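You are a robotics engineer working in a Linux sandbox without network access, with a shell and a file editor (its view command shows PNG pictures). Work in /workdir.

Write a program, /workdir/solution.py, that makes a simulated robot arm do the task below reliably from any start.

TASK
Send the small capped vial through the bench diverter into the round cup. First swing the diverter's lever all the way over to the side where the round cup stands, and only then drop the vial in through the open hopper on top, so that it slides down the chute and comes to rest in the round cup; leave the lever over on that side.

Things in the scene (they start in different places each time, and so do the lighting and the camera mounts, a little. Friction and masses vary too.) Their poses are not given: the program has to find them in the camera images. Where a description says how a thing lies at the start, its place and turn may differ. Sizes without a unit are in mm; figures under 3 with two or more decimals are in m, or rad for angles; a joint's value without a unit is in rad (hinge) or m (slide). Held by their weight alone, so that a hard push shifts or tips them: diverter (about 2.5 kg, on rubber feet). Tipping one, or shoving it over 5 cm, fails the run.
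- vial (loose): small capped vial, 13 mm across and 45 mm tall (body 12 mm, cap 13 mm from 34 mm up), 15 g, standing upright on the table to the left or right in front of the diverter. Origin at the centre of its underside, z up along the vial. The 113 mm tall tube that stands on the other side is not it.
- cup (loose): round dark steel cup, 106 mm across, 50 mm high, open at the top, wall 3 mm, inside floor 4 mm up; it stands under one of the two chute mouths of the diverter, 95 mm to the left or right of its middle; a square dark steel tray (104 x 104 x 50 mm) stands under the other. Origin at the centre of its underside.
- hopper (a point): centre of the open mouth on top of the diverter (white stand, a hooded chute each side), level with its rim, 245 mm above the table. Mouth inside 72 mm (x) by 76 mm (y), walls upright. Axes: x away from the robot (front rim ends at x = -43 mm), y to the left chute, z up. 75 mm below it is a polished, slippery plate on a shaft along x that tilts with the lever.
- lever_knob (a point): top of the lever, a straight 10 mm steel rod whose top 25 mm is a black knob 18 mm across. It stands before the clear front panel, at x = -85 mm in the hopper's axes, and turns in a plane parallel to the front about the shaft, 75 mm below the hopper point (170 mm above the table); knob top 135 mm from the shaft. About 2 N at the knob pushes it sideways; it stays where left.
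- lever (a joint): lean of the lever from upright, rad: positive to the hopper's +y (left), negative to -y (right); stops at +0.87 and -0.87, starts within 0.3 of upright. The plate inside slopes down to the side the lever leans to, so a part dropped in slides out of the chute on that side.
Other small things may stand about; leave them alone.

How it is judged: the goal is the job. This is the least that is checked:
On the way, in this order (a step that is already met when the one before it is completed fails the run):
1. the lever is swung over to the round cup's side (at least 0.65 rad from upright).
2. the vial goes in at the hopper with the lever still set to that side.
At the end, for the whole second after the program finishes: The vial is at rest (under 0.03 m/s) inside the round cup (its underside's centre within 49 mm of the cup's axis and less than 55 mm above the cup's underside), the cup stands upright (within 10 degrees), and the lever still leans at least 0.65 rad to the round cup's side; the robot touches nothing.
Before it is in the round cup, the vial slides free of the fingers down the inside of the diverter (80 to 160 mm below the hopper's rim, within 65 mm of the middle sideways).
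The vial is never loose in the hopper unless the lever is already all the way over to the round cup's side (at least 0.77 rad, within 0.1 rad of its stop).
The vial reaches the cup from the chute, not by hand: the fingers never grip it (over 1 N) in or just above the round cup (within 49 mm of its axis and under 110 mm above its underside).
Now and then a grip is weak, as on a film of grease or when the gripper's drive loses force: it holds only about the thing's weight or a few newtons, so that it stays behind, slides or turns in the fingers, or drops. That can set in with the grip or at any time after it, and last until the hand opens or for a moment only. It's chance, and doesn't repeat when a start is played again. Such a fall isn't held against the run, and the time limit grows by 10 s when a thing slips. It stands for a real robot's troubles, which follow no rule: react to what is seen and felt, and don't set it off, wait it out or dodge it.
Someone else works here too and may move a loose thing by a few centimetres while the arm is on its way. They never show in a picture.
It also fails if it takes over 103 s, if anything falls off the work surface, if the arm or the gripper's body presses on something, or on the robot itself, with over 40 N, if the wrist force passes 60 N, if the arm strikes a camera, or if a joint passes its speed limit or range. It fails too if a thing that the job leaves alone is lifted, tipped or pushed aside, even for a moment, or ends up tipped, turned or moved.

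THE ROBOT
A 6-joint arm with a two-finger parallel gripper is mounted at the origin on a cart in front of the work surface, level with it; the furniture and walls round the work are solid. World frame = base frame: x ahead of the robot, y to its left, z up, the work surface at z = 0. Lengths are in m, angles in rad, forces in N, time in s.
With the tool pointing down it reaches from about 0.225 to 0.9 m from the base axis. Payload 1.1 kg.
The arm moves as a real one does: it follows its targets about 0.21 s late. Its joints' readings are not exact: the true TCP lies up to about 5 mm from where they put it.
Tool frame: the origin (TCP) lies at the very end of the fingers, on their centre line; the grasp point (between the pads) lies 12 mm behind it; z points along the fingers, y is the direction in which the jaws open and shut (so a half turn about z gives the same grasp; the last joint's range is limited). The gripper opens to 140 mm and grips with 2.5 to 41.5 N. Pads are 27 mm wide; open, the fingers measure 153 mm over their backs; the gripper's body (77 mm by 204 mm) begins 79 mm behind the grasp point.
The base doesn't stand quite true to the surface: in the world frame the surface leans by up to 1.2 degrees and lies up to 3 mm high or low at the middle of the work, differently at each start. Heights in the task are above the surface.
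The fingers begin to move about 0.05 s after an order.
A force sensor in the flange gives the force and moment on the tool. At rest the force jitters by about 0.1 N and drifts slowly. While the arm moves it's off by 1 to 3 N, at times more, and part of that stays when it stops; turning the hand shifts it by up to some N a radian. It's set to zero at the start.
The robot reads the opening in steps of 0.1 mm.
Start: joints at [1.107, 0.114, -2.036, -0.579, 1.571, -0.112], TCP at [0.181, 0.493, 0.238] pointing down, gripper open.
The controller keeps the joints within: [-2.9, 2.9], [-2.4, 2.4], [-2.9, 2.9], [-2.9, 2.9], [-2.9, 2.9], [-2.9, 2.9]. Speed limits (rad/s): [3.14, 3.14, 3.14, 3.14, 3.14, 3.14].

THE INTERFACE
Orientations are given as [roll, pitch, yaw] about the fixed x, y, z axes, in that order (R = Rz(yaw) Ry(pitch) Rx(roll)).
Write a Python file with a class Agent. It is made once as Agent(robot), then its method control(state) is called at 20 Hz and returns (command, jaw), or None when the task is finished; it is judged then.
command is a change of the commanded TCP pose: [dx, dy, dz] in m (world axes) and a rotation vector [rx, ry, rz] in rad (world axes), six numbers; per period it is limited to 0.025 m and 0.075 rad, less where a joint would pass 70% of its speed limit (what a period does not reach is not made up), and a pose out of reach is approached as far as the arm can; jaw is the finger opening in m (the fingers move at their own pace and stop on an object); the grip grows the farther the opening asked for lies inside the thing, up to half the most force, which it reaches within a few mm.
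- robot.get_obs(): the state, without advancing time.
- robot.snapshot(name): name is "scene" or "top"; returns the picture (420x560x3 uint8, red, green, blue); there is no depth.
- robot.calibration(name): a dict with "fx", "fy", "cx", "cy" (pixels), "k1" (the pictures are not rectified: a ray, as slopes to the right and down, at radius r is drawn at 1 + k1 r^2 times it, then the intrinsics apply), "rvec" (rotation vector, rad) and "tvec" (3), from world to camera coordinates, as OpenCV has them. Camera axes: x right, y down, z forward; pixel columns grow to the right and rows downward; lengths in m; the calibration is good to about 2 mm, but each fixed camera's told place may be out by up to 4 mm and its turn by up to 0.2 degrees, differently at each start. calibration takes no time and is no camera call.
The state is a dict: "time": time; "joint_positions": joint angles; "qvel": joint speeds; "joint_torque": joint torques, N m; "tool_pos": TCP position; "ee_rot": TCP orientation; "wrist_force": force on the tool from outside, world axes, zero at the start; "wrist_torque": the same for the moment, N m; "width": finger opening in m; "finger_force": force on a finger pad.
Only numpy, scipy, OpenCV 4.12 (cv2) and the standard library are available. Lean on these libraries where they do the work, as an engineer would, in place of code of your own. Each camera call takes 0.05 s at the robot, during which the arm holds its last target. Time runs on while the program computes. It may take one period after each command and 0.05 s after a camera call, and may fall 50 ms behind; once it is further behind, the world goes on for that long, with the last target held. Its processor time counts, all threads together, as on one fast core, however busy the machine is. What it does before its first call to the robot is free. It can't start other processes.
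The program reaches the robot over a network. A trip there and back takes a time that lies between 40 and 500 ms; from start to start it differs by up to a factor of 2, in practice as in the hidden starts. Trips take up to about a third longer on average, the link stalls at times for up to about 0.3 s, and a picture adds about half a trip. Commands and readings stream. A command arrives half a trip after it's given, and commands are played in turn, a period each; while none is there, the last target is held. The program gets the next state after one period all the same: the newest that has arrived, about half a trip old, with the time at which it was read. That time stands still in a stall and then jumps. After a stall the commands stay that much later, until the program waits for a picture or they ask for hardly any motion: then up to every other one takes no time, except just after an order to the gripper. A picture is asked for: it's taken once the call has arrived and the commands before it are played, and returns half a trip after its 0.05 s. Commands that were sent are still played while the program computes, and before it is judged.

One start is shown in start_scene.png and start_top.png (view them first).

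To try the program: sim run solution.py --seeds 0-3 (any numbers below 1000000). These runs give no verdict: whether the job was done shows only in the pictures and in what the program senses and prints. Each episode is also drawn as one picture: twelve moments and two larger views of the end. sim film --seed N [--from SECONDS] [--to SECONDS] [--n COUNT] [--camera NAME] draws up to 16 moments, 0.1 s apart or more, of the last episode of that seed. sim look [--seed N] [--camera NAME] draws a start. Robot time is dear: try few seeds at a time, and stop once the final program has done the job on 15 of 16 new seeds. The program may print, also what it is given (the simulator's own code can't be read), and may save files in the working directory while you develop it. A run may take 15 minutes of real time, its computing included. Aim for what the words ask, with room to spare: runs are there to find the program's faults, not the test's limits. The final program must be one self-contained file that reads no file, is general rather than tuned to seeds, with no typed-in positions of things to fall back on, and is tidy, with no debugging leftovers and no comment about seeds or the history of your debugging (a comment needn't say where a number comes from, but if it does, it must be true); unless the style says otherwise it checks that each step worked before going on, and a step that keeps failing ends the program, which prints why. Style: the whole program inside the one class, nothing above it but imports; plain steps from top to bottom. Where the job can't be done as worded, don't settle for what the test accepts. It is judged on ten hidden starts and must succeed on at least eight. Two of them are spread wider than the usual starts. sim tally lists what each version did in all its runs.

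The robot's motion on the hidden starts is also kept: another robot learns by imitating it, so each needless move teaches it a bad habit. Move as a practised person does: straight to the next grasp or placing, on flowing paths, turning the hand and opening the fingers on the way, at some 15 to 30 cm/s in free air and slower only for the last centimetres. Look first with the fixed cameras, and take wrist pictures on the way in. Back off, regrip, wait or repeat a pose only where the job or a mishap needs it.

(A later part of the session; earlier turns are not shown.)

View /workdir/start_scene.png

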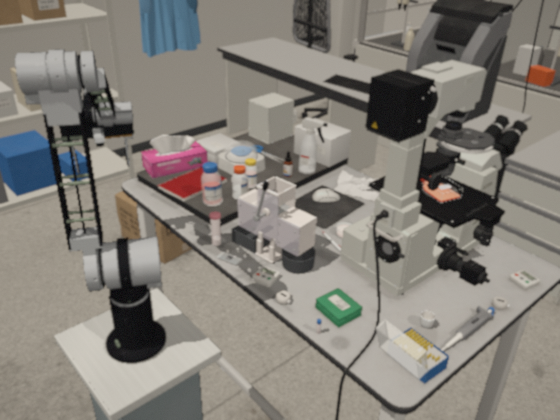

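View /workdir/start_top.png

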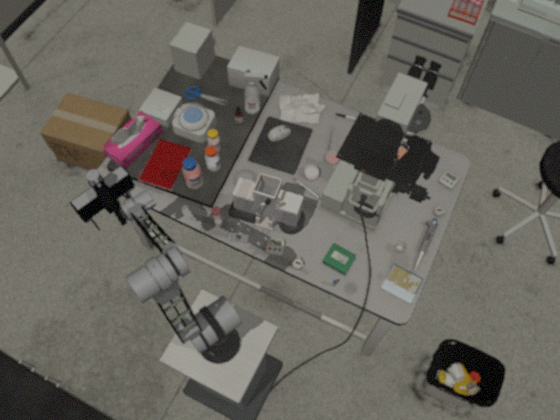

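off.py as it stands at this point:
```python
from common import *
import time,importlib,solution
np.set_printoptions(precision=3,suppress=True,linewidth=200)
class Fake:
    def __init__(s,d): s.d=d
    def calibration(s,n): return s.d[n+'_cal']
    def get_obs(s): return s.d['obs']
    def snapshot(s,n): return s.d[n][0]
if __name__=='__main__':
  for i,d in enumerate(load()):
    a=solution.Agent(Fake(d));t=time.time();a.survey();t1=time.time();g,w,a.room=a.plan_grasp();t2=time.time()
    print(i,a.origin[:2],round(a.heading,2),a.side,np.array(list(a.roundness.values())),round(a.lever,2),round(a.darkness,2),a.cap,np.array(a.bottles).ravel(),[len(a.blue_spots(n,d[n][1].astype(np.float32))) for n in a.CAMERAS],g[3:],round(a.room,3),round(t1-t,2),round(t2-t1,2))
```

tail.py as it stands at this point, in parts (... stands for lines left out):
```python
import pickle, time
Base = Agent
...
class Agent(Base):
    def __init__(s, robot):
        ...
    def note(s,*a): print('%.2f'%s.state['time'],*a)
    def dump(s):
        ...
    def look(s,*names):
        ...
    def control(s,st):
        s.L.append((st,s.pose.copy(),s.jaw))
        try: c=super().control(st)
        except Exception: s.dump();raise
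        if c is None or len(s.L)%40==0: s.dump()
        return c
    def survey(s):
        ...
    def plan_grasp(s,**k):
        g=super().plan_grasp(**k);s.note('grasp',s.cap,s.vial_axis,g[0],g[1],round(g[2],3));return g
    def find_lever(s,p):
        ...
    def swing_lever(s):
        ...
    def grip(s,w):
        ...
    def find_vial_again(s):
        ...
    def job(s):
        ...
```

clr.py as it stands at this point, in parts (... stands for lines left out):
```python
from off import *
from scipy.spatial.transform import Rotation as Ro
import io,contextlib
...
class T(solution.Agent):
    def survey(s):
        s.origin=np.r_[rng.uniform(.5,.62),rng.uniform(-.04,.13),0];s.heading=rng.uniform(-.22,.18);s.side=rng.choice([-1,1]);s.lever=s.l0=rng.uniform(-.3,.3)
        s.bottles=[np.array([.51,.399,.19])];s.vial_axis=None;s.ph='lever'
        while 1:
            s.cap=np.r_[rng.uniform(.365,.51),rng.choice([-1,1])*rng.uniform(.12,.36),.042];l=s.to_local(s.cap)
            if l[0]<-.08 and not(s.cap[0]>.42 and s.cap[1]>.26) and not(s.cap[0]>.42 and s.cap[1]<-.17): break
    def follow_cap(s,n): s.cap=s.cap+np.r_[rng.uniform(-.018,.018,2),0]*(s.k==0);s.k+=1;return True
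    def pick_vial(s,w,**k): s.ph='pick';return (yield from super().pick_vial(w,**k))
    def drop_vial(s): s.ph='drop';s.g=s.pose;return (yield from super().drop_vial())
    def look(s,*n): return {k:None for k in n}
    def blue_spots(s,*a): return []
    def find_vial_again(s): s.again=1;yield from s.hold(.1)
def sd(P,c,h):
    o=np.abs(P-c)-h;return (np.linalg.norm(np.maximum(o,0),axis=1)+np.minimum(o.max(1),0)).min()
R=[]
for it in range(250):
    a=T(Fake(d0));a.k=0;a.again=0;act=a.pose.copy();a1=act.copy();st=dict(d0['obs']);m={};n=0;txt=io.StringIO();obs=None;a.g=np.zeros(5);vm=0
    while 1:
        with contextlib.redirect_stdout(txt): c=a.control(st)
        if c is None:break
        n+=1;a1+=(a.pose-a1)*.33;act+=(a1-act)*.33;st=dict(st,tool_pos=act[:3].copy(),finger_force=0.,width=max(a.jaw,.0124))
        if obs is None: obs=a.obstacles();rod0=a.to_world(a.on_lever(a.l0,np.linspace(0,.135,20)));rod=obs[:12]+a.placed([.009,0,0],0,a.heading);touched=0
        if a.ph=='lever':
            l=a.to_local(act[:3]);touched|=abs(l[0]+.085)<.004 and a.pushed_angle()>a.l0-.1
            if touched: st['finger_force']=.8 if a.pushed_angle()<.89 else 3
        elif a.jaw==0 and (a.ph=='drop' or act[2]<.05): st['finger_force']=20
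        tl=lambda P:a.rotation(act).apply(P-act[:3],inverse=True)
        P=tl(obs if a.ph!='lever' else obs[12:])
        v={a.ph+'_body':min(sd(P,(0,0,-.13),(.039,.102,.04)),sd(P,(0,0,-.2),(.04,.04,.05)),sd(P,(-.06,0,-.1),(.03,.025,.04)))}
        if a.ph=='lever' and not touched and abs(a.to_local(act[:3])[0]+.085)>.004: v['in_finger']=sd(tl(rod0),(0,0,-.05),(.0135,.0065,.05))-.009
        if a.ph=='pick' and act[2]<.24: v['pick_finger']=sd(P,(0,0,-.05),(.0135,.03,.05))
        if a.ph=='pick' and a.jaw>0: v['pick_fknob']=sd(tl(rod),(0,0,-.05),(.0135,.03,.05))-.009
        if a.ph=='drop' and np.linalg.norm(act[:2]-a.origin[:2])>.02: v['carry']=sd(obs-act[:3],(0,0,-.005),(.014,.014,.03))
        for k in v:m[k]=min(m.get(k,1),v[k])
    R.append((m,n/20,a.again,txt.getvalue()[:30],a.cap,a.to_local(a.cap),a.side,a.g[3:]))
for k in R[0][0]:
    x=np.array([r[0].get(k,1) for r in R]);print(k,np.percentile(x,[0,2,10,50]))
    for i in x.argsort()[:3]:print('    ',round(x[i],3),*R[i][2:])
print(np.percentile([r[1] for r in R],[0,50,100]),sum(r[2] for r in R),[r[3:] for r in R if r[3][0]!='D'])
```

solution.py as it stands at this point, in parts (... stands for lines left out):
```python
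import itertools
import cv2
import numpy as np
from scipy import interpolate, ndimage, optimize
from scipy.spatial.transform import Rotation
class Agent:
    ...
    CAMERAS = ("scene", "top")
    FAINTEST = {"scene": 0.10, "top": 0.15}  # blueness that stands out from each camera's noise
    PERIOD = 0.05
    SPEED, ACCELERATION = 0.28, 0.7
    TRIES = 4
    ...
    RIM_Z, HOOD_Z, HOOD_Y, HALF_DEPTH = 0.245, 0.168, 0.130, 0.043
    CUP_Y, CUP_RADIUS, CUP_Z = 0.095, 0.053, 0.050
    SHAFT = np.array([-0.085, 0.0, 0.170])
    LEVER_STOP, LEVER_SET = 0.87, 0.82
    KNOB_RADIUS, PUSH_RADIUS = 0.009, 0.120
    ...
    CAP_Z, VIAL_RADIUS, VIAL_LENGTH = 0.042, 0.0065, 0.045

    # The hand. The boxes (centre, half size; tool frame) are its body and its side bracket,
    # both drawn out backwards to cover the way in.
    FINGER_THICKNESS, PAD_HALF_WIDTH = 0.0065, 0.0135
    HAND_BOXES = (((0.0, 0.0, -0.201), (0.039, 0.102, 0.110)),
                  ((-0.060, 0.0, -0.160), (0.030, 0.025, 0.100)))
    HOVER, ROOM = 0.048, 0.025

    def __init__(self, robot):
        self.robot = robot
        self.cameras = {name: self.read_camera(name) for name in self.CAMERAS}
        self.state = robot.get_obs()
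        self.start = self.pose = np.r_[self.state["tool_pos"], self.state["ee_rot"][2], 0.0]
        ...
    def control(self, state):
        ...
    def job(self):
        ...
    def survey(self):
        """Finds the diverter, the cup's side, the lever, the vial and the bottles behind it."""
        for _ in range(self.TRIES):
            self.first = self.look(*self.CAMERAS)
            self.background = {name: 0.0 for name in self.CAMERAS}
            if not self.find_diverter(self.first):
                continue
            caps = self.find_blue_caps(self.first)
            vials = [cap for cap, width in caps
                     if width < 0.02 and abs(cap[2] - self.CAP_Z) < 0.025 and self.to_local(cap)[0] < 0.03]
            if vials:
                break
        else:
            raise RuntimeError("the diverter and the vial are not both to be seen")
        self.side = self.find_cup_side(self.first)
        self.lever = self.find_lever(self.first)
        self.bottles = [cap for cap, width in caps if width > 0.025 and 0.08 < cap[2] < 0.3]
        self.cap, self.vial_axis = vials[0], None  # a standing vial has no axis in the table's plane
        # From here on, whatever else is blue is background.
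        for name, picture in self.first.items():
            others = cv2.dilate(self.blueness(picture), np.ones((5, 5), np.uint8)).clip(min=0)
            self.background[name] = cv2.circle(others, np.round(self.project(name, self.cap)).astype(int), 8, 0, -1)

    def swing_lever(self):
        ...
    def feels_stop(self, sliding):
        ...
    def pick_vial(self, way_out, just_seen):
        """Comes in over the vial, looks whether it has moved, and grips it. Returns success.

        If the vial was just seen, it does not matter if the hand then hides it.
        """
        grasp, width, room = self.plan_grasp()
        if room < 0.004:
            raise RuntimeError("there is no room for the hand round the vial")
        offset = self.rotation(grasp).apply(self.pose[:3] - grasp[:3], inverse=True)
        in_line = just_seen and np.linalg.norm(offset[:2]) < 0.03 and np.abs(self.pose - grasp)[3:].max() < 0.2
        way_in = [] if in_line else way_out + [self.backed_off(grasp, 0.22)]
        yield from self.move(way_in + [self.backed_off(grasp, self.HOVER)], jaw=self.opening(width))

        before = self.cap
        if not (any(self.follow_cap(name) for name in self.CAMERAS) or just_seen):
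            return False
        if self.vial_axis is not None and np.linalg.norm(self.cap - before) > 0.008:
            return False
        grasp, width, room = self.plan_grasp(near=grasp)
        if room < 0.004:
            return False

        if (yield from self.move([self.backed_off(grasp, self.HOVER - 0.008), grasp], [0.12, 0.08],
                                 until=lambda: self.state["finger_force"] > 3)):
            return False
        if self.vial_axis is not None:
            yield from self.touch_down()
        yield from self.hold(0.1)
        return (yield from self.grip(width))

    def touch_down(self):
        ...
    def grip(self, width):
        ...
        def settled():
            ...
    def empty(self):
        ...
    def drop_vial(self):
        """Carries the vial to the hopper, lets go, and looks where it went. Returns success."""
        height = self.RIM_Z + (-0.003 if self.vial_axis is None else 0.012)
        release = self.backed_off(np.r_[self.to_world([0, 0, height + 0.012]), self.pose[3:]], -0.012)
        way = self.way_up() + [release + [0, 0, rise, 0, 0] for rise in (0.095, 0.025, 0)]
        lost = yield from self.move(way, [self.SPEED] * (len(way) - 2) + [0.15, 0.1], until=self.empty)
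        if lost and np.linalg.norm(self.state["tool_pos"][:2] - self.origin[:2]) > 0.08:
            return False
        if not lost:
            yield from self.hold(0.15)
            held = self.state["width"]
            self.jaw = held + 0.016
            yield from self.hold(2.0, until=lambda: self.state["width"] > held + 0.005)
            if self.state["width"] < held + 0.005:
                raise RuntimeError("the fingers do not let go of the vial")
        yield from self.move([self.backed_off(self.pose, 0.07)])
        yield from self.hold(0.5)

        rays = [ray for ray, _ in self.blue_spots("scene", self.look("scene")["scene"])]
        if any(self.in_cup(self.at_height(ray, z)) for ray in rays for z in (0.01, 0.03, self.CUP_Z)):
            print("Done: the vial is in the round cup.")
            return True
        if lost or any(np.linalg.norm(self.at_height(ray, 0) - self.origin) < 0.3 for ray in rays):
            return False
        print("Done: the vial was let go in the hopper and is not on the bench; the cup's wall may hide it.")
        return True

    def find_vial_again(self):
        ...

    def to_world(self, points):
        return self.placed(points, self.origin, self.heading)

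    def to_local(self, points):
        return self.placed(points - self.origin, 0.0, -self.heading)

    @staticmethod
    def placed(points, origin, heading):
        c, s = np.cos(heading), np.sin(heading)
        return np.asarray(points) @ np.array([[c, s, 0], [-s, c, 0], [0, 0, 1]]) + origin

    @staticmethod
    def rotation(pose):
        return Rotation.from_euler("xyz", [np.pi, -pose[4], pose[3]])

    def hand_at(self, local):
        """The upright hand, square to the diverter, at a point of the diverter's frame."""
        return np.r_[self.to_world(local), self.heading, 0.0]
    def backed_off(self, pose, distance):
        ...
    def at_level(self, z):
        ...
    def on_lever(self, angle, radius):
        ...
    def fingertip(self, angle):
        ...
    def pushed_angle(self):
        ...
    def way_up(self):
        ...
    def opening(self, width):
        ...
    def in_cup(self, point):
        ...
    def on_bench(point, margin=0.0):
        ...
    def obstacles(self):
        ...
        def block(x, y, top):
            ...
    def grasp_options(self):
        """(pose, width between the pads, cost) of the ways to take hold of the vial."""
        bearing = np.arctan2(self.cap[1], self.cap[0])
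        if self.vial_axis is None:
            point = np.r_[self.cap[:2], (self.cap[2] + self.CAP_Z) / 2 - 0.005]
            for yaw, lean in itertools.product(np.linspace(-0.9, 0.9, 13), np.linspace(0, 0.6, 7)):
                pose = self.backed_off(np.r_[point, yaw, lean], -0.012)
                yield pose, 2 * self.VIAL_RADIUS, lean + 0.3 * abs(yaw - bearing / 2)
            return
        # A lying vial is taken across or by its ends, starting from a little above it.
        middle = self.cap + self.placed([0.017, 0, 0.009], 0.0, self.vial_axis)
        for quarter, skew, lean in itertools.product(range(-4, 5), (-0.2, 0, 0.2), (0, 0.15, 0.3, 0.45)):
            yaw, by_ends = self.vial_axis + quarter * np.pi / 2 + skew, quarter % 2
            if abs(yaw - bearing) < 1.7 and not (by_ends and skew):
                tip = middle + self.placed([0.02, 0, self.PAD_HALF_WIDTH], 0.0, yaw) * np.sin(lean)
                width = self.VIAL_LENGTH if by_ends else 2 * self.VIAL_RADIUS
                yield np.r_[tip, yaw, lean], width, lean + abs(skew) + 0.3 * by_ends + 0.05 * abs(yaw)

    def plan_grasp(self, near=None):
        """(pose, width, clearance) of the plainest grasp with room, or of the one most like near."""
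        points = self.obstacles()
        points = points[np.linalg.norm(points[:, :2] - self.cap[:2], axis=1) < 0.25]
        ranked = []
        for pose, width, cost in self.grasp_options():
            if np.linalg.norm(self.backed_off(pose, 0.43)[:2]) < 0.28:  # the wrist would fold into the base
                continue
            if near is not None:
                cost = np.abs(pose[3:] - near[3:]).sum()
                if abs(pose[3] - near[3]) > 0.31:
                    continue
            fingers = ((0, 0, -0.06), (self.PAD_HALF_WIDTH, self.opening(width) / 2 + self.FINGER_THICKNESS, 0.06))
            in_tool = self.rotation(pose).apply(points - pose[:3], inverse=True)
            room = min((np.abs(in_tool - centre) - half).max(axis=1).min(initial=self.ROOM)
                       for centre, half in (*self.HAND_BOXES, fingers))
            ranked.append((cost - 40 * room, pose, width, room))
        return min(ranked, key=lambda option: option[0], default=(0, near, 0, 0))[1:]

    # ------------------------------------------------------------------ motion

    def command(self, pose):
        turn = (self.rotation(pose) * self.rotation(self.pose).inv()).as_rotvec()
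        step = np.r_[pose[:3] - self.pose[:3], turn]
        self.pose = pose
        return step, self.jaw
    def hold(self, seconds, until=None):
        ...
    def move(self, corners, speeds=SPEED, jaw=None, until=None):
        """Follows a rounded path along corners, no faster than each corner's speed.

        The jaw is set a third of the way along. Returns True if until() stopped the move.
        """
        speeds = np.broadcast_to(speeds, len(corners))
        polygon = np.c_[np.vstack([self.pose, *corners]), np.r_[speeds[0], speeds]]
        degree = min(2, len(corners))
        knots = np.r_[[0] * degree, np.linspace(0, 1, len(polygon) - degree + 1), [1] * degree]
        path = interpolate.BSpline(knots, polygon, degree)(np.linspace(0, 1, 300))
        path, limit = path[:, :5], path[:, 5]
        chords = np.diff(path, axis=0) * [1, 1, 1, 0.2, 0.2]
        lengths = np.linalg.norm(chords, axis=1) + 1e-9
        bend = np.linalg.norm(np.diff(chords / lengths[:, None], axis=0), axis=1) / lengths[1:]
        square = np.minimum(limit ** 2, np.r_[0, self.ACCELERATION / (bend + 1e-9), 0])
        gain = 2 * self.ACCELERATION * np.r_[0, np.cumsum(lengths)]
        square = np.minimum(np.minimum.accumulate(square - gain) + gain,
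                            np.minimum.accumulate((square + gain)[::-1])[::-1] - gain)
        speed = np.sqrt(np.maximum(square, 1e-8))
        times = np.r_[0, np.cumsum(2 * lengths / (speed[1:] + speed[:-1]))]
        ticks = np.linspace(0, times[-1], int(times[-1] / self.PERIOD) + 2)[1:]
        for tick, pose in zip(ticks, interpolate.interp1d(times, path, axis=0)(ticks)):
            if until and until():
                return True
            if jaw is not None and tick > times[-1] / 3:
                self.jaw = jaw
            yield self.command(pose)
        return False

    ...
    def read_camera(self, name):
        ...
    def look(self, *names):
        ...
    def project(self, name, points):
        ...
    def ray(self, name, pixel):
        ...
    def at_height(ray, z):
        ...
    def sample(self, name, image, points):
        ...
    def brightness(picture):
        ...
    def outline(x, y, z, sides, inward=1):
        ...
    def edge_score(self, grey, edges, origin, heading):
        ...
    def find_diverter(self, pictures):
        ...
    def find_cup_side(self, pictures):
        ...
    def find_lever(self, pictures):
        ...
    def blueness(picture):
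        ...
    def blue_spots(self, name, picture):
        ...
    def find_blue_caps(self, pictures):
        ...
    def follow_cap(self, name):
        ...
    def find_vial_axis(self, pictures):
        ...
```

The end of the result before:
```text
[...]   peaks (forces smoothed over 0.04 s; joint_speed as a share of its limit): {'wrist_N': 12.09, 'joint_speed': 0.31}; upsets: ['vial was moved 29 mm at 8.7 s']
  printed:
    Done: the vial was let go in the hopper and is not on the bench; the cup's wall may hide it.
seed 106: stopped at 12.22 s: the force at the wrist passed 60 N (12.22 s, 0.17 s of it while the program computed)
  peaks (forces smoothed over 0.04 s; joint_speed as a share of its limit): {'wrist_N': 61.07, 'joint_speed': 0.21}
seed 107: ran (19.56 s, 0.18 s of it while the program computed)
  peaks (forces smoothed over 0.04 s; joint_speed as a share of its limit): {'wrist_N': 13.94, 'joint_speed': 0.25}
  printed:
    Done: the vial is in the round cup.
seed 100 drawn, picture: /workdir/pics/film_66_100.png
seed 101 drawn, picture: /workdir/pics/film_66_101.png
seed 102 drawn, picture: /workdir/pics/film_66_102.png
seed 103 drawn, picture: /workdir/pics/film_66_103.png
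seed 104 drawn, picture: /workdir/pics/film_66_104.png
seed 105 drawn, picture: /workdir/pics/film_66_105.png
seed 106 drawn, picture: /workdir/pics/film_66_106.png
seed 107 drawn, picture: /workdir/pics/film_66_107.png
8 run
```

```bash
cd /workdir; cat solution.py tail.py > dev.py; sed -i 's/len(s.L)%40==0/len(s.L)%40==0 or (s.pose[2]<.1 and len(s.L)%6==0)/' dev.py; sim run dev.py --seeds 106 ; sim run dev.py --seeds 100;python3 -c "
import cv2
b=cv2.imread('pics/film_66_106.png')
cv2.imwrite('z.png',cv2.hconcat([cv2.resize(b[800:1040,x:x+240],None,fx=4,fy=4,interpolation=cv2.INTER_CUBIC) for x in (170,770)]))"
```

View /workdir/z.png

```text
seed 106: stopped at 12.37 s: the force at the wrist passed 60 N (12.37 s, 0.23 s of it while the program computed)
  peaks (forces smoothed over 0.04 s; joint_speed as a share of its limit): {'wrist_N': 61.12, 'joint_speed': 0.21}
  printed:
    logs/r_1799220740249.pkl
    0.00 lever -0.21
    0.00 div [0.521 0.042 0.   ] -0.02 side -1 lever -0.21 vial [ 0.447 -0.327  0.035] [-0.065 -0.371  0.035]
    7.78 stop at 0.928 1.92
    7.78 grasp [ 0.447 -0.327  0.035] None [ 0.447 -0.327  0.022 -0.3    0.   ] 0.013 0.025
    10.15 grasp [ 0.448 -0.327  0.035] None [ 0.448 -0.327  0.022 -0.3    0.   ] 0.013 0.025
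seed 106 drawn, picture: /workdir/pics/film_67_106.png
1 run
seed 100: ran (21.06 s, 0.25 s of it while the program computed)
  peaks (forces smoothed over 0.04 s; joint_speed as a share of its limit): {'wrist_N': 13.04, 'joint_speed': 0.65}
  printed:
    logs/r_1799220752064.pkl
    0.00 lever -0.09
    0.00 div [0.581 0.078 0.   ] -0.15 side 1 lever -0.09 vial [0.518 0.234 0.044] [-0.086  0.145  0.044]
    6.99 stop at 0.91 2.53
    6.99 grasp [0.518 0.234 0.044] None [0.525 0.235 0.028 0.15  0.6  ] 0.013 0.009
    8.89 grasp [0.519 0.236 0.044] None [0.526 0.237 0.028 0.15  0.6  ] 0.013 0.008
    10.89 grip True 0.0124 20.7
    Done: the vial is in the round cup.
    15.30 end
    18.54 lever 0.87
seed 100 drawn, picture: /workdir/pics/film_68_100.png
1 run
```

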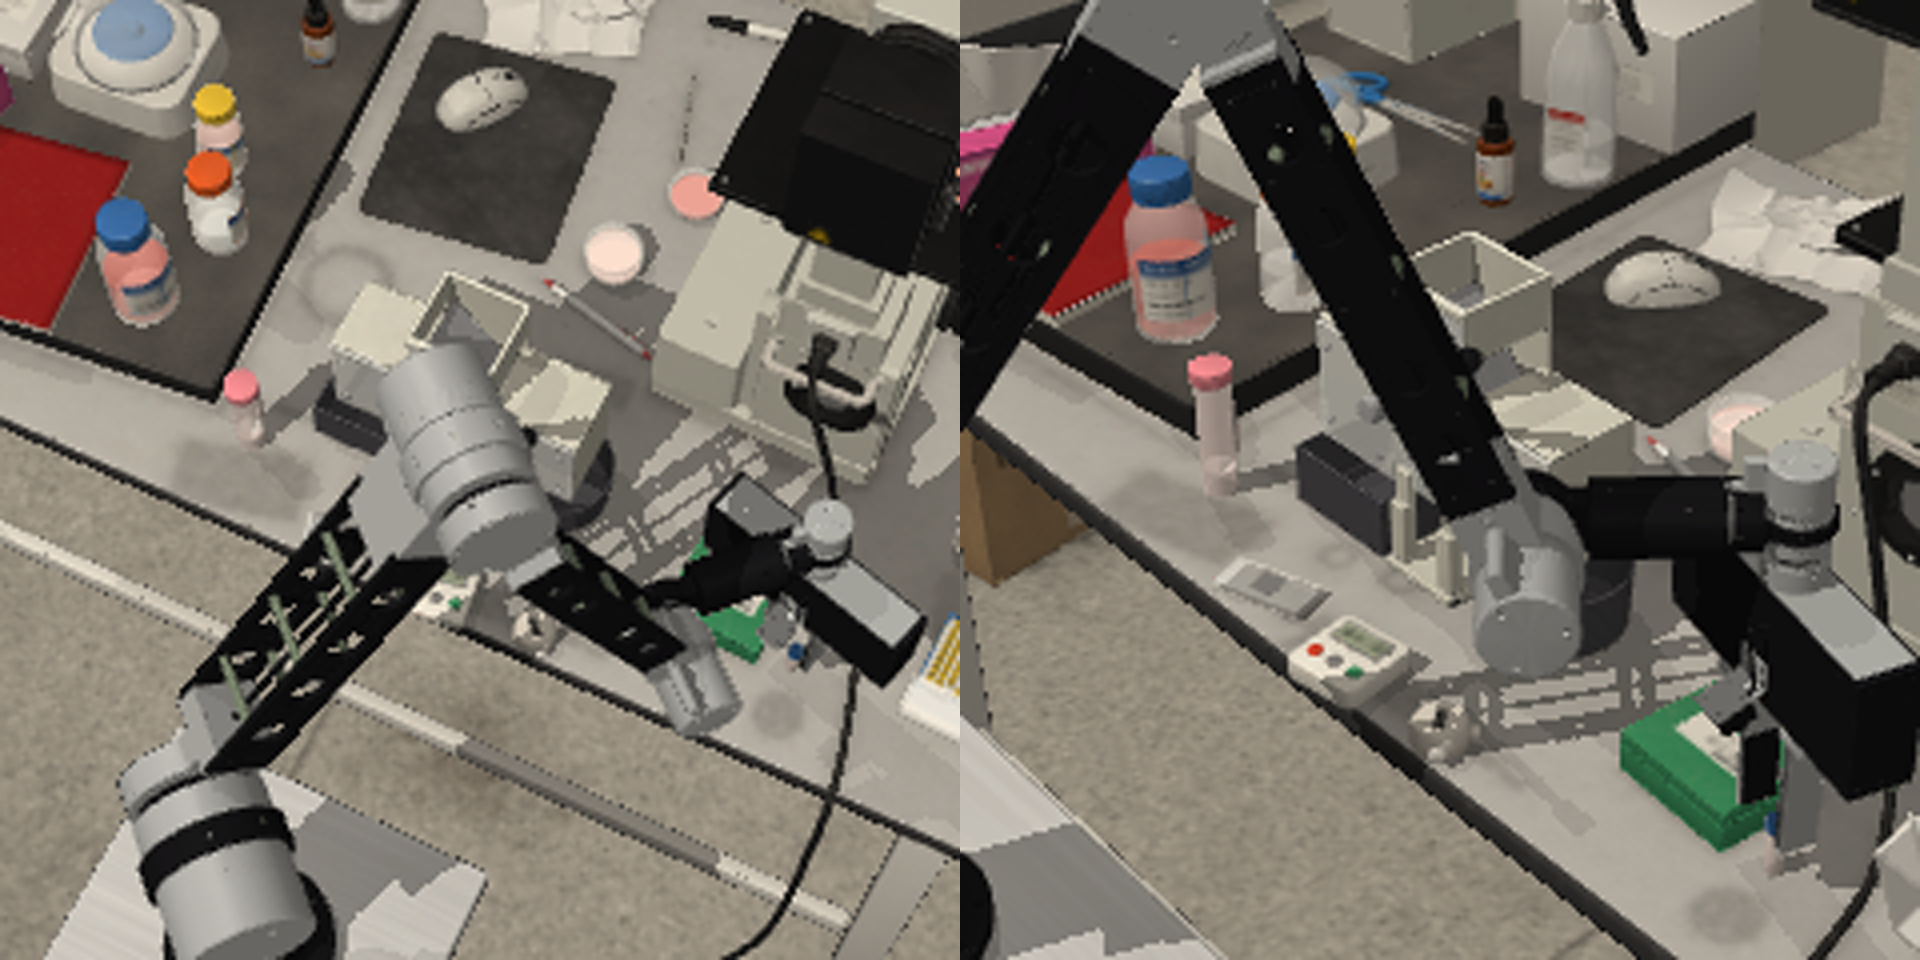

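```bash
cd /workdir; python3 - <<'E'
from off import *
from scipy import ndimage as ni
D=load()
Z=np.arange(0,.2,.004)
for name,(x0,x1,y0,y1) in dict(box=(.44,.53,-.29,-.21),platform=(.47,.56,.29,.36),redmat=(.47,.56,.46,.53),timer=(.365,.42,-.015,.045),counter=(.365,.405,-.125,-.085),slide=(.375,.41,.08,.14)).items():
  S=0
  for d in D:
    s=[]
    for z in Z[:16]:
      a,b=[ortho(d[n+'_cal'],np.log(np.mean(d[n],0).mean(2)+10).astype(np.float32),z,x0,x1,y0,y1,.002) for n in('scene','top')]
      s.append(np.corrcoef(a.ravel(),b.ravel())[0,1])
    S=S+np.array(s)/24
  print(name,Z[S.argmax()],S.round(2))
rows=[]
for z in (0,.03,.08,.14):
  d=D[12];a,b=[ortho(d[n+'_cal'],np.mean(d[n],0).astype(np.uint8),z,.3,.7,-.55,-.1,.001) for n in('scene','top')]
  rows.append(np.dstack([a.mean(2),b.mean(2)*1.3,b.mean(2)*1.3]).clip(0,255).astype(np.uint8))
cv2.imwrite('z.png',cv2.hconcat(rows))
E
```

View /workdir/z.png

```text
box 0.036000000000000004 [0.41 0.46 0.5  0.54 0.57 0.62 0.67 0.73 0.77 0.8  0.78 0.71 0.61 0.49 0.35 0.23]
platform 0.048 [0.1  0.11 0.13 0.17 0.23 0.29 0.36 0.44 0.5  0.56 0.62 0.66 0.67 0.66 0.61 0.52]
redmat 0.012 [0.4  0.42 0.44 0.45 0.44 0.4  0.36 0.34 0.34 0.35 0.35 0.33 0.28 0.2  0.13 0.1 ]
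timer 0.02 [ 0.07  0.17  0.29  0.41  0.52  0.58  0.56  0.44  0.27  0.11  0.01 -0.05 -0.06 -0.06 -0.04 -0.03]
counter 0.012 [ 0.38  0.47  0.51  0.52  0.51  0.47  0.4   0.31  0.21  0.13  0.07  0.04  0.   -0.04 -0.05 -0.03]
slide 0.008 [ 0.57  0.66  0.66  0.59  0.45  0.28  0.09 -0.09 -0.21 -0.26 -0.27 -0.26 -0.24 -0.22 -0.19 -0.16]
```

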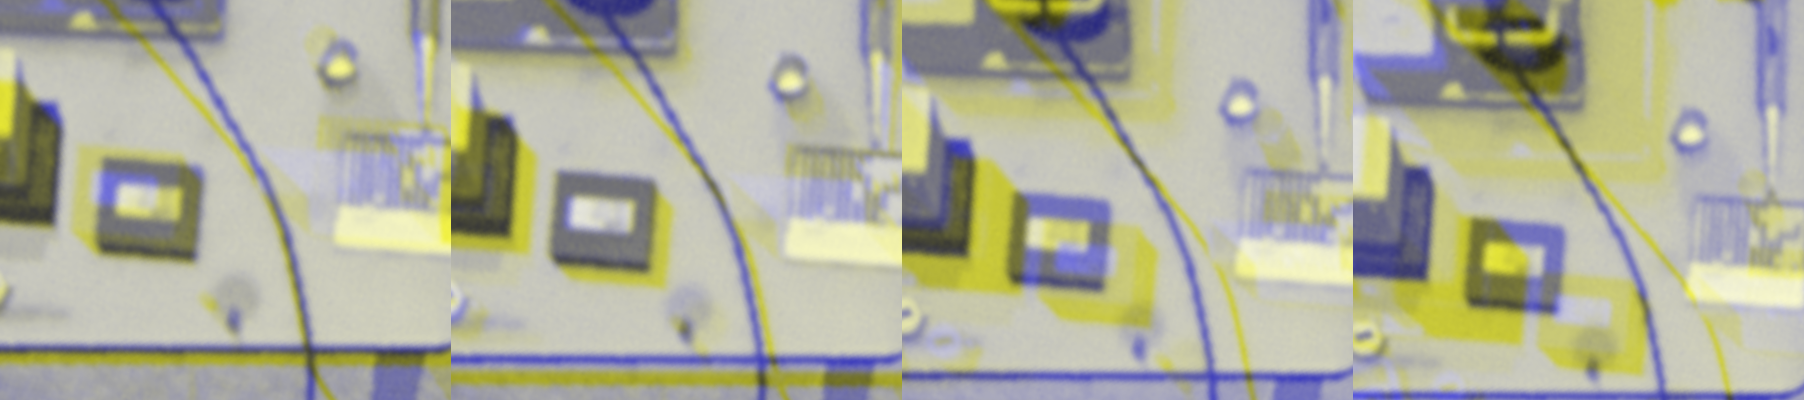

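```bash
cd /workdir; python3 - <<'E'
s=open('solution.py').read()
s=s.replace('''        self.cap, self.vial_axis = vials[0], None''','''        self.clutter = self.find_clutter(self.first)
        self.cap, self.vial_axis = vials[0], None''')
s=s.replace("the lever, the vial and the bottles behind it.","the lever, the vial and the things round it.")
s=s.replace('''    @staticmethod
    def blueness(''','''    def find_clutter(self, pictures):
        """Footprints of dark or coloured things: places that look unlike the bench from foot to top."""
        places = np.mgrid[0.36:0.62:0.004, -0.45:0.45:0.004, 0:1].reshape(3, -1).T
        solid = np.ones(len(places), bool)
        for name, picture in pictures.items():
            level = cv2.morphologyEx(picture.min(axis=2), cv2.MORPH_CLOSE, np.ones((5, 5), np.uint8))
            level = cv2.morphologyEx(level, cv2.MORPH_OPEN, cv2.getStructuringElement(cv2.MORPH_ELLIPSE, (13, 13)))
            bench = np.percentile(self.sample(name, level, places), 75)
            for z in (0.003, 0.02, 0.035):
                solid &= self.sample(name, level, places + [0, 0, z]) < 0.75 * bench
        return places[solid]

    @staticmethod
    def blueness(''')
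s=s.replace("np.linspace(-0.9, 0.9, 13), np.linspace(0, 0.6, 7)","np.linspace(-1.65, 1.65, 23), np.linspace(0, 0.6, 7)").replace("self.CAP_Z) / 2 - 0.005","self.CAP_Z) / 2 - 0.003")
a=s.index('    def plan_grasp');b=s.index('    # ------------------------------------------------------------------ motion')
s=s[:a]+'''    def room(self, pose, boxes, points, enough):
        """The clearance between the points and the hand's boxes, counted up to enough."""
        in_tool = (points - pose[:3]) @ self.rotation(pose).as_matrix()
        return min((np.abs(in_tool - centre) - half).max(axis=1).min(initial=enough) for centre, half in boxes)

    def plan_grasp(self, hovering=False):
        """(pose, width) of the plainest grasp that leaves the hand room, or None if there is none.

        A hand that already hovers over the vial must have room to turn into the grasp as well.
        """
        tall, low = (points[np.linalg.norm(points[:, :2] - self.cap[:2], axis=1) < reach]
                     for points, reach in ((self.obstacles(), 0.2), (self.clutter + [0, 0, 0.04], 0.07)))
        ranked = []
        for pose, width, cost in self.grasp_options():
            if np.linalg.norm(self.backed_off(pose, 0.43)[:2]) < 0.28:  # the wrist would fold into the base
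                continue
            fingers = ((0, 0, -0.06), (self.PAD_HALF_WIDTH, self.opening(width) / 2 + self.FINGER_THICKNESS, 0.06))
            room = self.room(pose, (*self.HAND_BOXES, fingers), tall, self.ROOM)
            finger_room = max(self.room(pose, [fingers], low, self.FINGER_ROOM), -0.005)
            if hovering:
                cost = np.abs(pose[3:] - self.pose[3:]) @ [0.4, 1.5]
            if room > 0.004:
                ranked.append((cost - 30 * room - 80 * min(room, 0.012) - 70 * finger_room, pose, width))
        for _, pose, width in sorted(ranked, key=lambda option: option[0]):
            turning = np.linspace(self.pose, self.backed_off(pose, self.HOVER), 8)[1:] if hovering else []
            if all(self.room(step, self.HAND_BOXES, tall, self.ROOM) > 0.004 for step in turning):
                return pose, width
        return None

'''+s[b:]
s=s.replace("HOVER, ROOM = 0.048, 0.025","HOVER, ROOM, FINGER_ROOM = 0.048, 0.025, 0.012")
s=s.replace('''        grasp, width, room = self.plan_grasp()
        if room < 0.004:
            raise RuntimeError("there is no room for the hand round the vial")
''','''        plan = self.plan_grasp()
        if plan is None:
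            raise RuntimeError("there is no room for the hand round the vial")
        grasp, width = plan
''').replace('''        grasp, width, room = self.plan_grasp(near=grasp)
        if room < 0.004:
            return False

        if (yield from self.move([self.backed_off(grasp, self.HOVER - 0.008), grasp], [0.12, 0.08],
                                 until=lambda: self.state["finger_force"] > 3)):
''','''        if np.linalg.norm(self.cap - before) > 0.005:
            plan = self.plan_grasp(hovering=True)
            if plan is None:
                return False
            grasp, width = plan
            self.jaw = self.opening(width)
        else:
            grasp = grasp + np.r_[self.cap - before, 0, 0]

        way_down = [self.backed_off(grasp, distance) for distance in (self.HOVER - 0.002, self.HOVER - 0.016, 0)]
        if (yield from self.move(way_down, [0.2, 0.12, 0.08], until=lambda: self.state["finger_force"] > 3)):
''').replace("[1, 1, 1, 0.2, 0.2]","[1, 1, 1, 0.24, 0.4]")
open('solution.py','w').write(s)
t=open('tail.py').read()
t=t.replace("s.note('grasp',s.cap,s.vial_axis,g[0],g[1],round(g[2],3))","s.note('grasp',s.cap,s.vial_axis,g)")
open('tail.py','w').write(t)
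E
cat > off2.py <<'E'
from off import *
DD=load()[::2]
for f in sorted(glob.glob('logs/*'))[-2:]:
  d=pickle.load(open(f,'rb'));dd={n+'_cal':d['cal'][n] for n in ('scene','top')};dd.update(obs=d['L'][0][0],scene=[d['P'][0][1]],top=[d['P'][1][1]]);DD.append(dd)
DD+=load()[1::2];t=[]
for d in DD:
    a=solution.Agent(Fake(d));t0=time.time();a.survey();t1=time.time();g,w=a.plan_grasp();t2=time.time()
    print(a.cap,g[3:],round(t1-t0,2),round(t2-t1,3))
    o=ortho(d['top_cal'],d['top'][0],.035,.32,.66,-.47,.47,.002).copy();px=lambda p:(int((.47-p[1])*500),int((.66-p[0])*500))
    for p in a.clutter:o[px(p)[::-1]]=(255,0,255)
    for box in ((.0135,.03),(.039,.102)):
        q=a.placed(np.array([[1,1,0],[1,-1,0],[-1,-1,0],[-1,1,0]])*[*box,0],g[:3],g[3]);cv2.polylines(o,[np.array([px(p) for p in q])],True,(255,255,0))
    t.append(o)
t+=[t[0]*0]*(-len(t)%4)
cv2.imwrite('z.png',cv2.vconcat([cv2.hconcat(t[i:i+4]) for i in range(0,len(t),4)])[...,::-1])
E
python3 off2.py
```

View /workdir/z.png

```text
[0.377 0.335 0.045] [0.3 0. ] 0.27 0.019
[ 0.416 -0.144  0.038] [0.6 0. ] 0.27 0.022
[0.469 0.239 0.044] [0.75 0.  ] 0.27 0.022
[ 0.462 -0.122  0.044] [0.9 0. ] 0.28 0.023
[0.383 0.3   0.044] [0.3 0. ] 0.28 0.019
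[0.399 0.275 0.045] [0.3 0. ] 0.27 0.019
[ 0.369 -0.336  0.043] [-0.3  0. ] 0.29 0.016
[ 0.448 -0.142  0.041] [0.3 0. ] 0.27 0.023
[ 0.373 -0.313  0.035] [-0.3  0. ] 0.28 0.015
[0.504 0.225 0.043] [-0.15  0.3 ] 0.29 0.035
[0.411 0.172 0.037] [0.15 0.  ] 0.29 0.025
[0.41  0.238 0.047] [0.3 0. ] 0.29 0.023
[ 0.447 -0.327  0.035] [-1.35  0.  ] 0.28 0.016
[0.518 0.234 0.044] [0.15 0.6 ] 0.27 0.032
[0.432 0.247 0.047] [0.15 0.  ] 0.26 0.025
[0.469 0.192 0.04 ] [-0.15  0.2 ] 0.26 0.029
[0.456 0.231 0.047] [-1.2  0. ] 0.25 0.022
[0.378 0.328 0.046] [0.3 0. ] 0.25 0.017
[0.387 0.328 0.044] [0.3 0. ] 0.26 0.019
[ 0.379 -0.164  0.042] [-0.15  0.  ] 0.28 0.029
[0.4   0.329 0.036] [0.3 0. ] 0.29 0.02
[ 0.378 -0.184  0.039] [-0.3  0. ] 0.27 0.017
[ 0.385 -0.26   0.034] [-0.3  0. ] 0.27 0.015
[0.382 0.288 0.044] [0.3 0. ] 0.27 0.018
[ 0.402 -0.304  0.043] [-0.3  0. ] 0.27 0.016
[0.389 0.232 0.038] [-0.15  0.  ] 0.27 0.02
```

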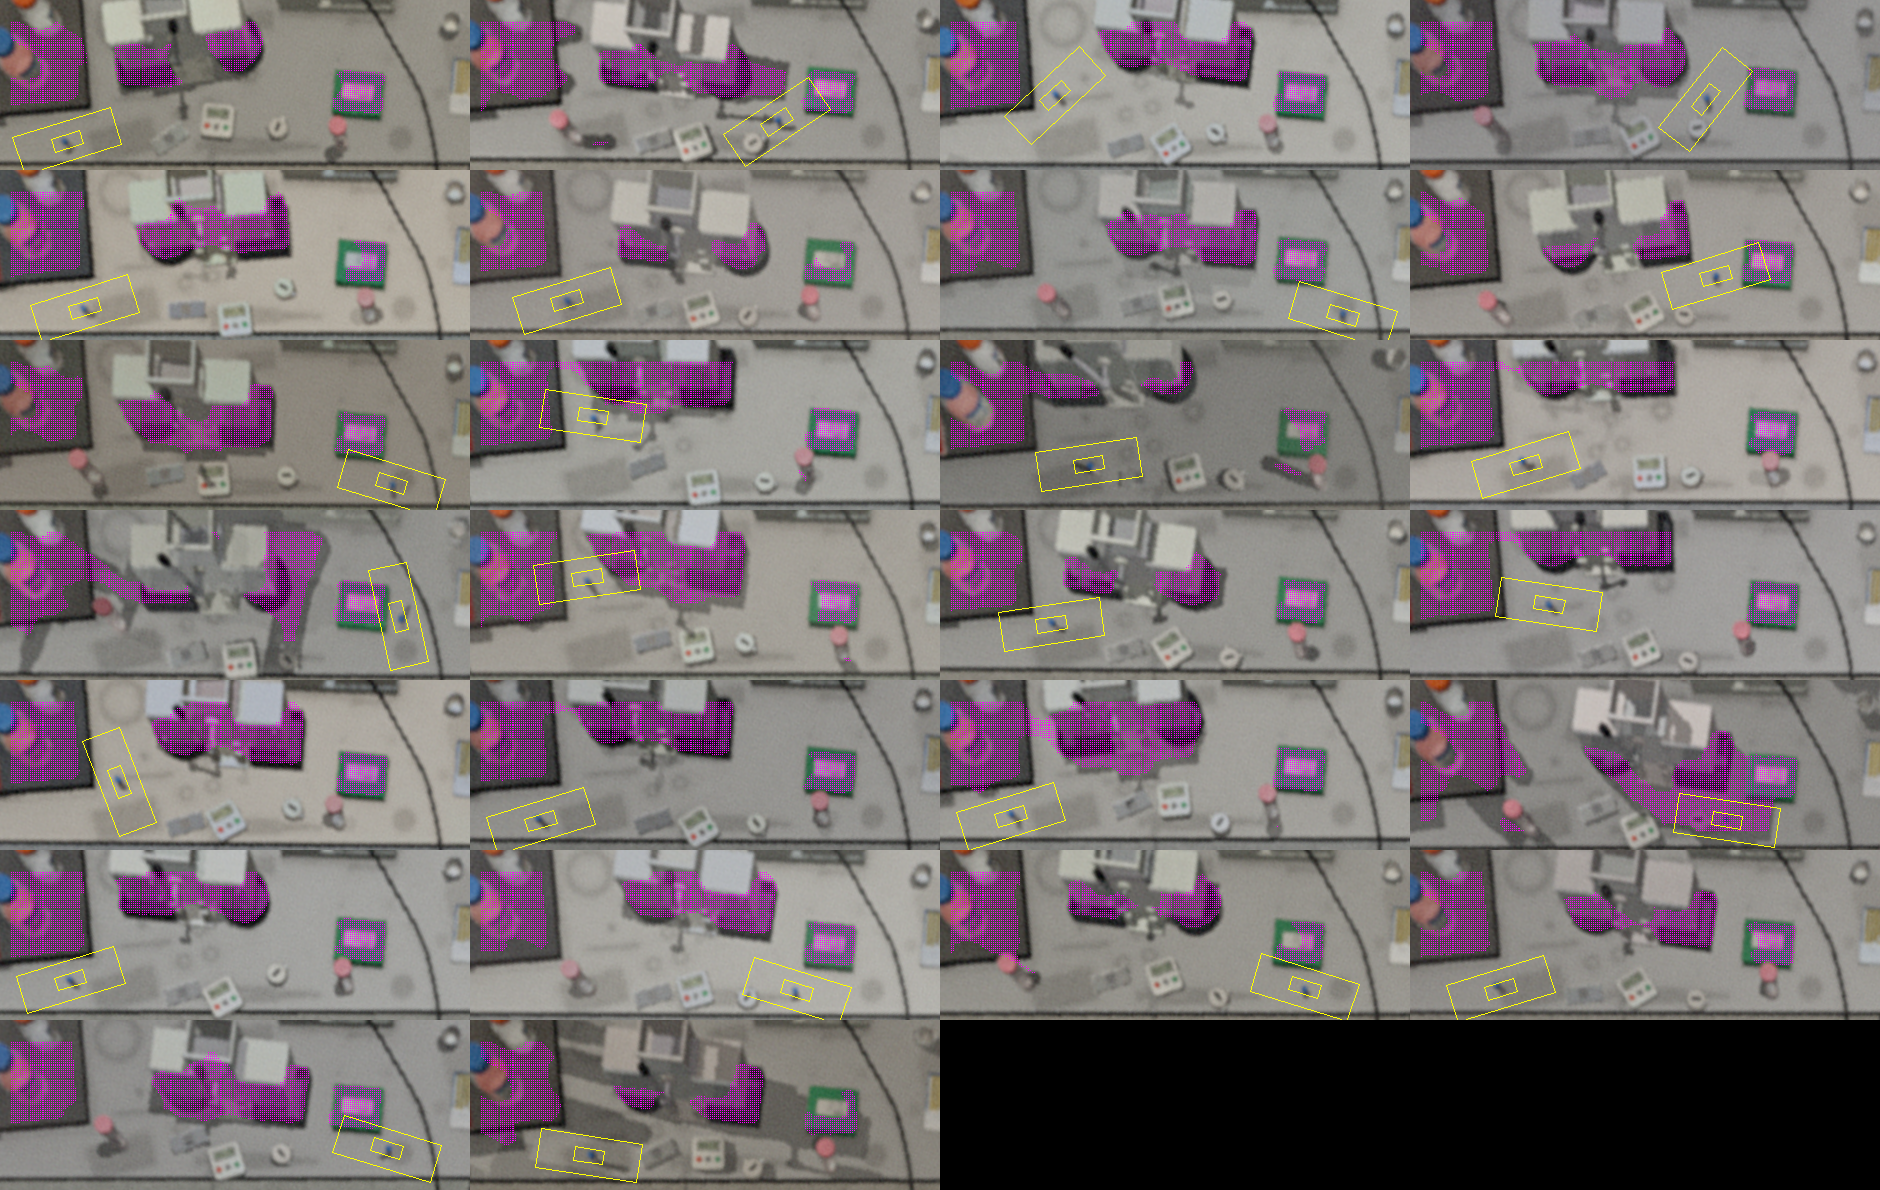

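```bash
cd /workdir; sed -i 's/for z in (0.003, 0.02, 0.035):/for z in (0.018, 0.035):/; s/MORPH_ELLIPSE, (13, 13)/MORPH_ELLIPSE, (17, 17)/; s/places that look unlike the bench from foot to top/places that both cameras see filled above the bench/' solution.py; python3 off2.py | cut -d']' -f2 | tr '\n' ' '
python3 - <<'E'
c=open('clr.py').read()
c=c.replace("s.vial_axis=None;","s.vial_axis=None;s.clutter=CL;").replace("class T(","CL=np.vstack([np.mgrid[.452:.6:.004,.285:.45:.004,0:1].reshape(3,-1).T,np.mgrid[.435:.52:.004,-.3:-.205:.004,0:1].reshape(3,-1).T])\nclass T(")
c=c.replace("rng.uniform(.365,.51)","rng.uniform(.365,.525)").replace("not(s.cap[0]>.42 and s.cap[1]>.26) and not(s.cap[0]>.42 and s.cap[1]<-.17)","np.linalg.norm(CL[:,:2]-s.cap[:2],axis=1).min()>.03 and .4<np.hypot(*s.cap[:2])<.58")
c=c.replace("s.k+=1;return True","s.k+=1;s.cap=s.cap if np.linalg.norm(CL[:,:2]-s.cap[:2],axis=1).min()>.025 else old;return True").replace("def follow_cap(s,n): ","def follow_cap(s,n): old=s.cap;")
c=c.replace("R=[]","""def ik(a,p):
    R=a.rotation(p).as_matrix();z=R[:,2];W=p[:3]-.233*z;q1=np.arctan2(W[1],W[0])-np.arcsin(.0588/np.hypot(*W[:2]))
    n=np.array([-np.sin(q1),np.cos(q1),0]);e=np.array([np.cos(q1),np.sin(q1),0]);l=np.cross(z,n);l/=np.linalg.norm(l);J=W-.1538*l;r,h=J@e,J[2]-.2455
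    q3=np.arccos((r*r+h*h-.4368**2-.3802**2)/(2*.4368*.3802));q2=np.arctan2(r,h)-np.arctan2(.3802*np.sin(q3),.4368+.3802*np.cos(q3))
    return np.array([q1,q2,-q3,np.arctan2(l@e,l[2])-q2-q3,np.arccos(n@z),-np.arctan2(R[:,0]@np.cross(l,z),R[:,0]@l)])
R=[]""").replace("        for k in v:m","""        q=ik(a,a.pose)
        if n>1: v['speed']=1-np.abs(q-q0).max()*20/3.14;v['range']=2.9-np.abs(q).max()
        q0=q
        if act[2]<.05: v['low']=sd(tl(CL+[0,0,.04]),(0,0,-.05),(.0135,.03,.05))
        for k in v:m""").replace("for k in R[0][0]:","for k in sorted(set().union(*[r[0] for r in R])):").replace("range(250)","range(300)")
open('clr.py','w').write(c)
E
python3 clr.py | sed 's/Done: the vial was let go in t//'
```

View /workdir/z.png

```text
 [0.3 0.   [0.6 0.   [0.75 0.    [0.9 0.   [0.3 0.   [0.3 0.   [-0.3  0.   [0.3 0.   [-0.3  0.   [-0.3  0.2  [0.15 0.    [0.3 0.   [-1.5  0.   [0.15 0.6   [0.15 0.    [-0.15  0.2   [-1.2  0.   [0.3 0.   [0.3 0.   [-0.15  0.    [0.3 0.   [-0.3  0.   [-0.3  0.   [0.3 0.   [-0.3  0.   [-0.15  0.   carry [0.005 0.011 0.022 0.036]
     0.005 0  [ 0.437 -0.142  0.042] [-0.074 -0.153  0.042] -1 [0.3 0.3]
     0.007 0  [0.47  0.158 0.042] [-0.079  0.116  0.042] 1 [-0.3  0.5]
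     0.007 0  [0.458 0.248 0.042] [-0.088  0.15   0.042] 1 [0.  0.6]
drop_body [0.011 0.018 0.024 0.039]
     0.011 0  [0.442 0.13  0.042] [-0.09   0.142  0.042] 1 [-0.45  0.2 ]
     0.011 0  [0.536 0.218 0.042] [-0.084  0.127  0.042] -1 [-0.15  0.1 ]
     0.013 0  [0.473 0.253 0.042] [-0.11   0.209  0.042] 1 [1.5 0. ]
in_finger [0.009 0.011 0.013 0.017]
     0.009 0  [0.38  0.343 0.042] [-0.122  0.261  0.042] 1 [0.45 0.  ]
     0.009 0  [0.434 0.235 0.042] [-0.137  0.147  0.042] 1 [-0.3  0.1]
     0.01 0  [0.405 0.289 0.042] [-0.237  0.258  0.042] 1 [0.3 0.1]
lever_body [0.097 0.097 0.097 0.097]
     0.097 0  [ 0.496 -0.174  0.042] [-0.08  -0.301  0.042] -1 [-1.35  0.  ]
     0.097 0  [ 0.363 -0.273  0.042] [-0.18  -0.332  0.042] -1 [-0.3  0. ]
     0.097 0  [0.372 0.208 0.042] [-0.184  0.085  0.042] -1 [0.15 0.  ]
low [0.007 0.012 0.015 0.041]
     0.007 0  [0.458 0.248 0.042] [-0.088  0.15   0.042] 1 [0.  0.6]
     0.008 0  [0.472 0.246 0.042] [-0.086  0.131  0.042] 1 [0.  0.6]
     0.01 0  [ 0.416 -0.172  0.042] [-0.123 -0.188  0.042] -1 [0.45 0.  ]
pick_body [-0.001  0.014  0.022  0.034]
     -0.001 0  [0.473 0.253 0.042] [-0.11   0.209  0.042] 1 [1.5 0. ]
     0.009 0  [0.495 0.216 0.042] [-0.141  0.2    0.042] 1 [1.35 0.  ]
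     0.011 0  [ 0.444 -0.155  0.042] [-0.103 -0.227  0.042] -1 [0.45 0.1 ]
pick_finger [0.01  0.016 0.04  0.068]
     0.01 0  [ 0.437 -0.142  0.042] [-0.074 -0.153  0.042] -1 [0.3 0.3]
     0.012 0  [0.47  0.158 0.042] [-0.079  0.116  0.042] 1 [-0.3  0.5]
     0.013 0  [0.478 0.187 0.042] [-0.08   0.123  0.042] -1 [0.  0.2]
pick_fknob [0.016 0.022 0.025 0.031]
     0.016 0  [0.473 0.253 0.042] [-0.11   0.209  0.042] 1 [1.5 0. ]
     0.021 0  [0.474 0.241 0.042] [-0.092  0.276  0.042] 1 [0.9 0. ]
     0.021 0  [0.363 0.189 0.042] [-0.147  0.094  0.042] 1 [-0.15  0.1 ]
range [0.149 0.203 0.333 0.512]
     0.149 0  [0.389 0.144 0.042] [-0.121  0.022  0.042] -1 [-0.15  0.4 ]
     0.165 0  [0.404 0.129 0.042] [-0.116  0.019  0.042] 1 [-0.15  0.4 ]
     0.171 0  [ 0.412 -0.147  0.042] [-0.106 -0.102  0.042] 1 [0.3 0.5]
speed [0.329 0.387 0.589 0.682]
     0.329 0  [0.437 0.16  0.042] [-0.104  0.032  0.042] 1 [0.  0.5]
     0.359 0  [0.404 0.129 0.042] [-0.116  0.019  0.042] 1 [-0.15  0.4 ]
     0.367 0  [0.467 0.163 0.042] [-0.087  0.115  0.042] 1 [0.  0.5]
[ 7.15 12.55 14.65] 1 [('Giving up: there is no room fo', array([0.485, 0.178, 0.042]), array([-0.066,  0.068,  0.042]), np.int64(-1), array([0., 0.]))]
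```

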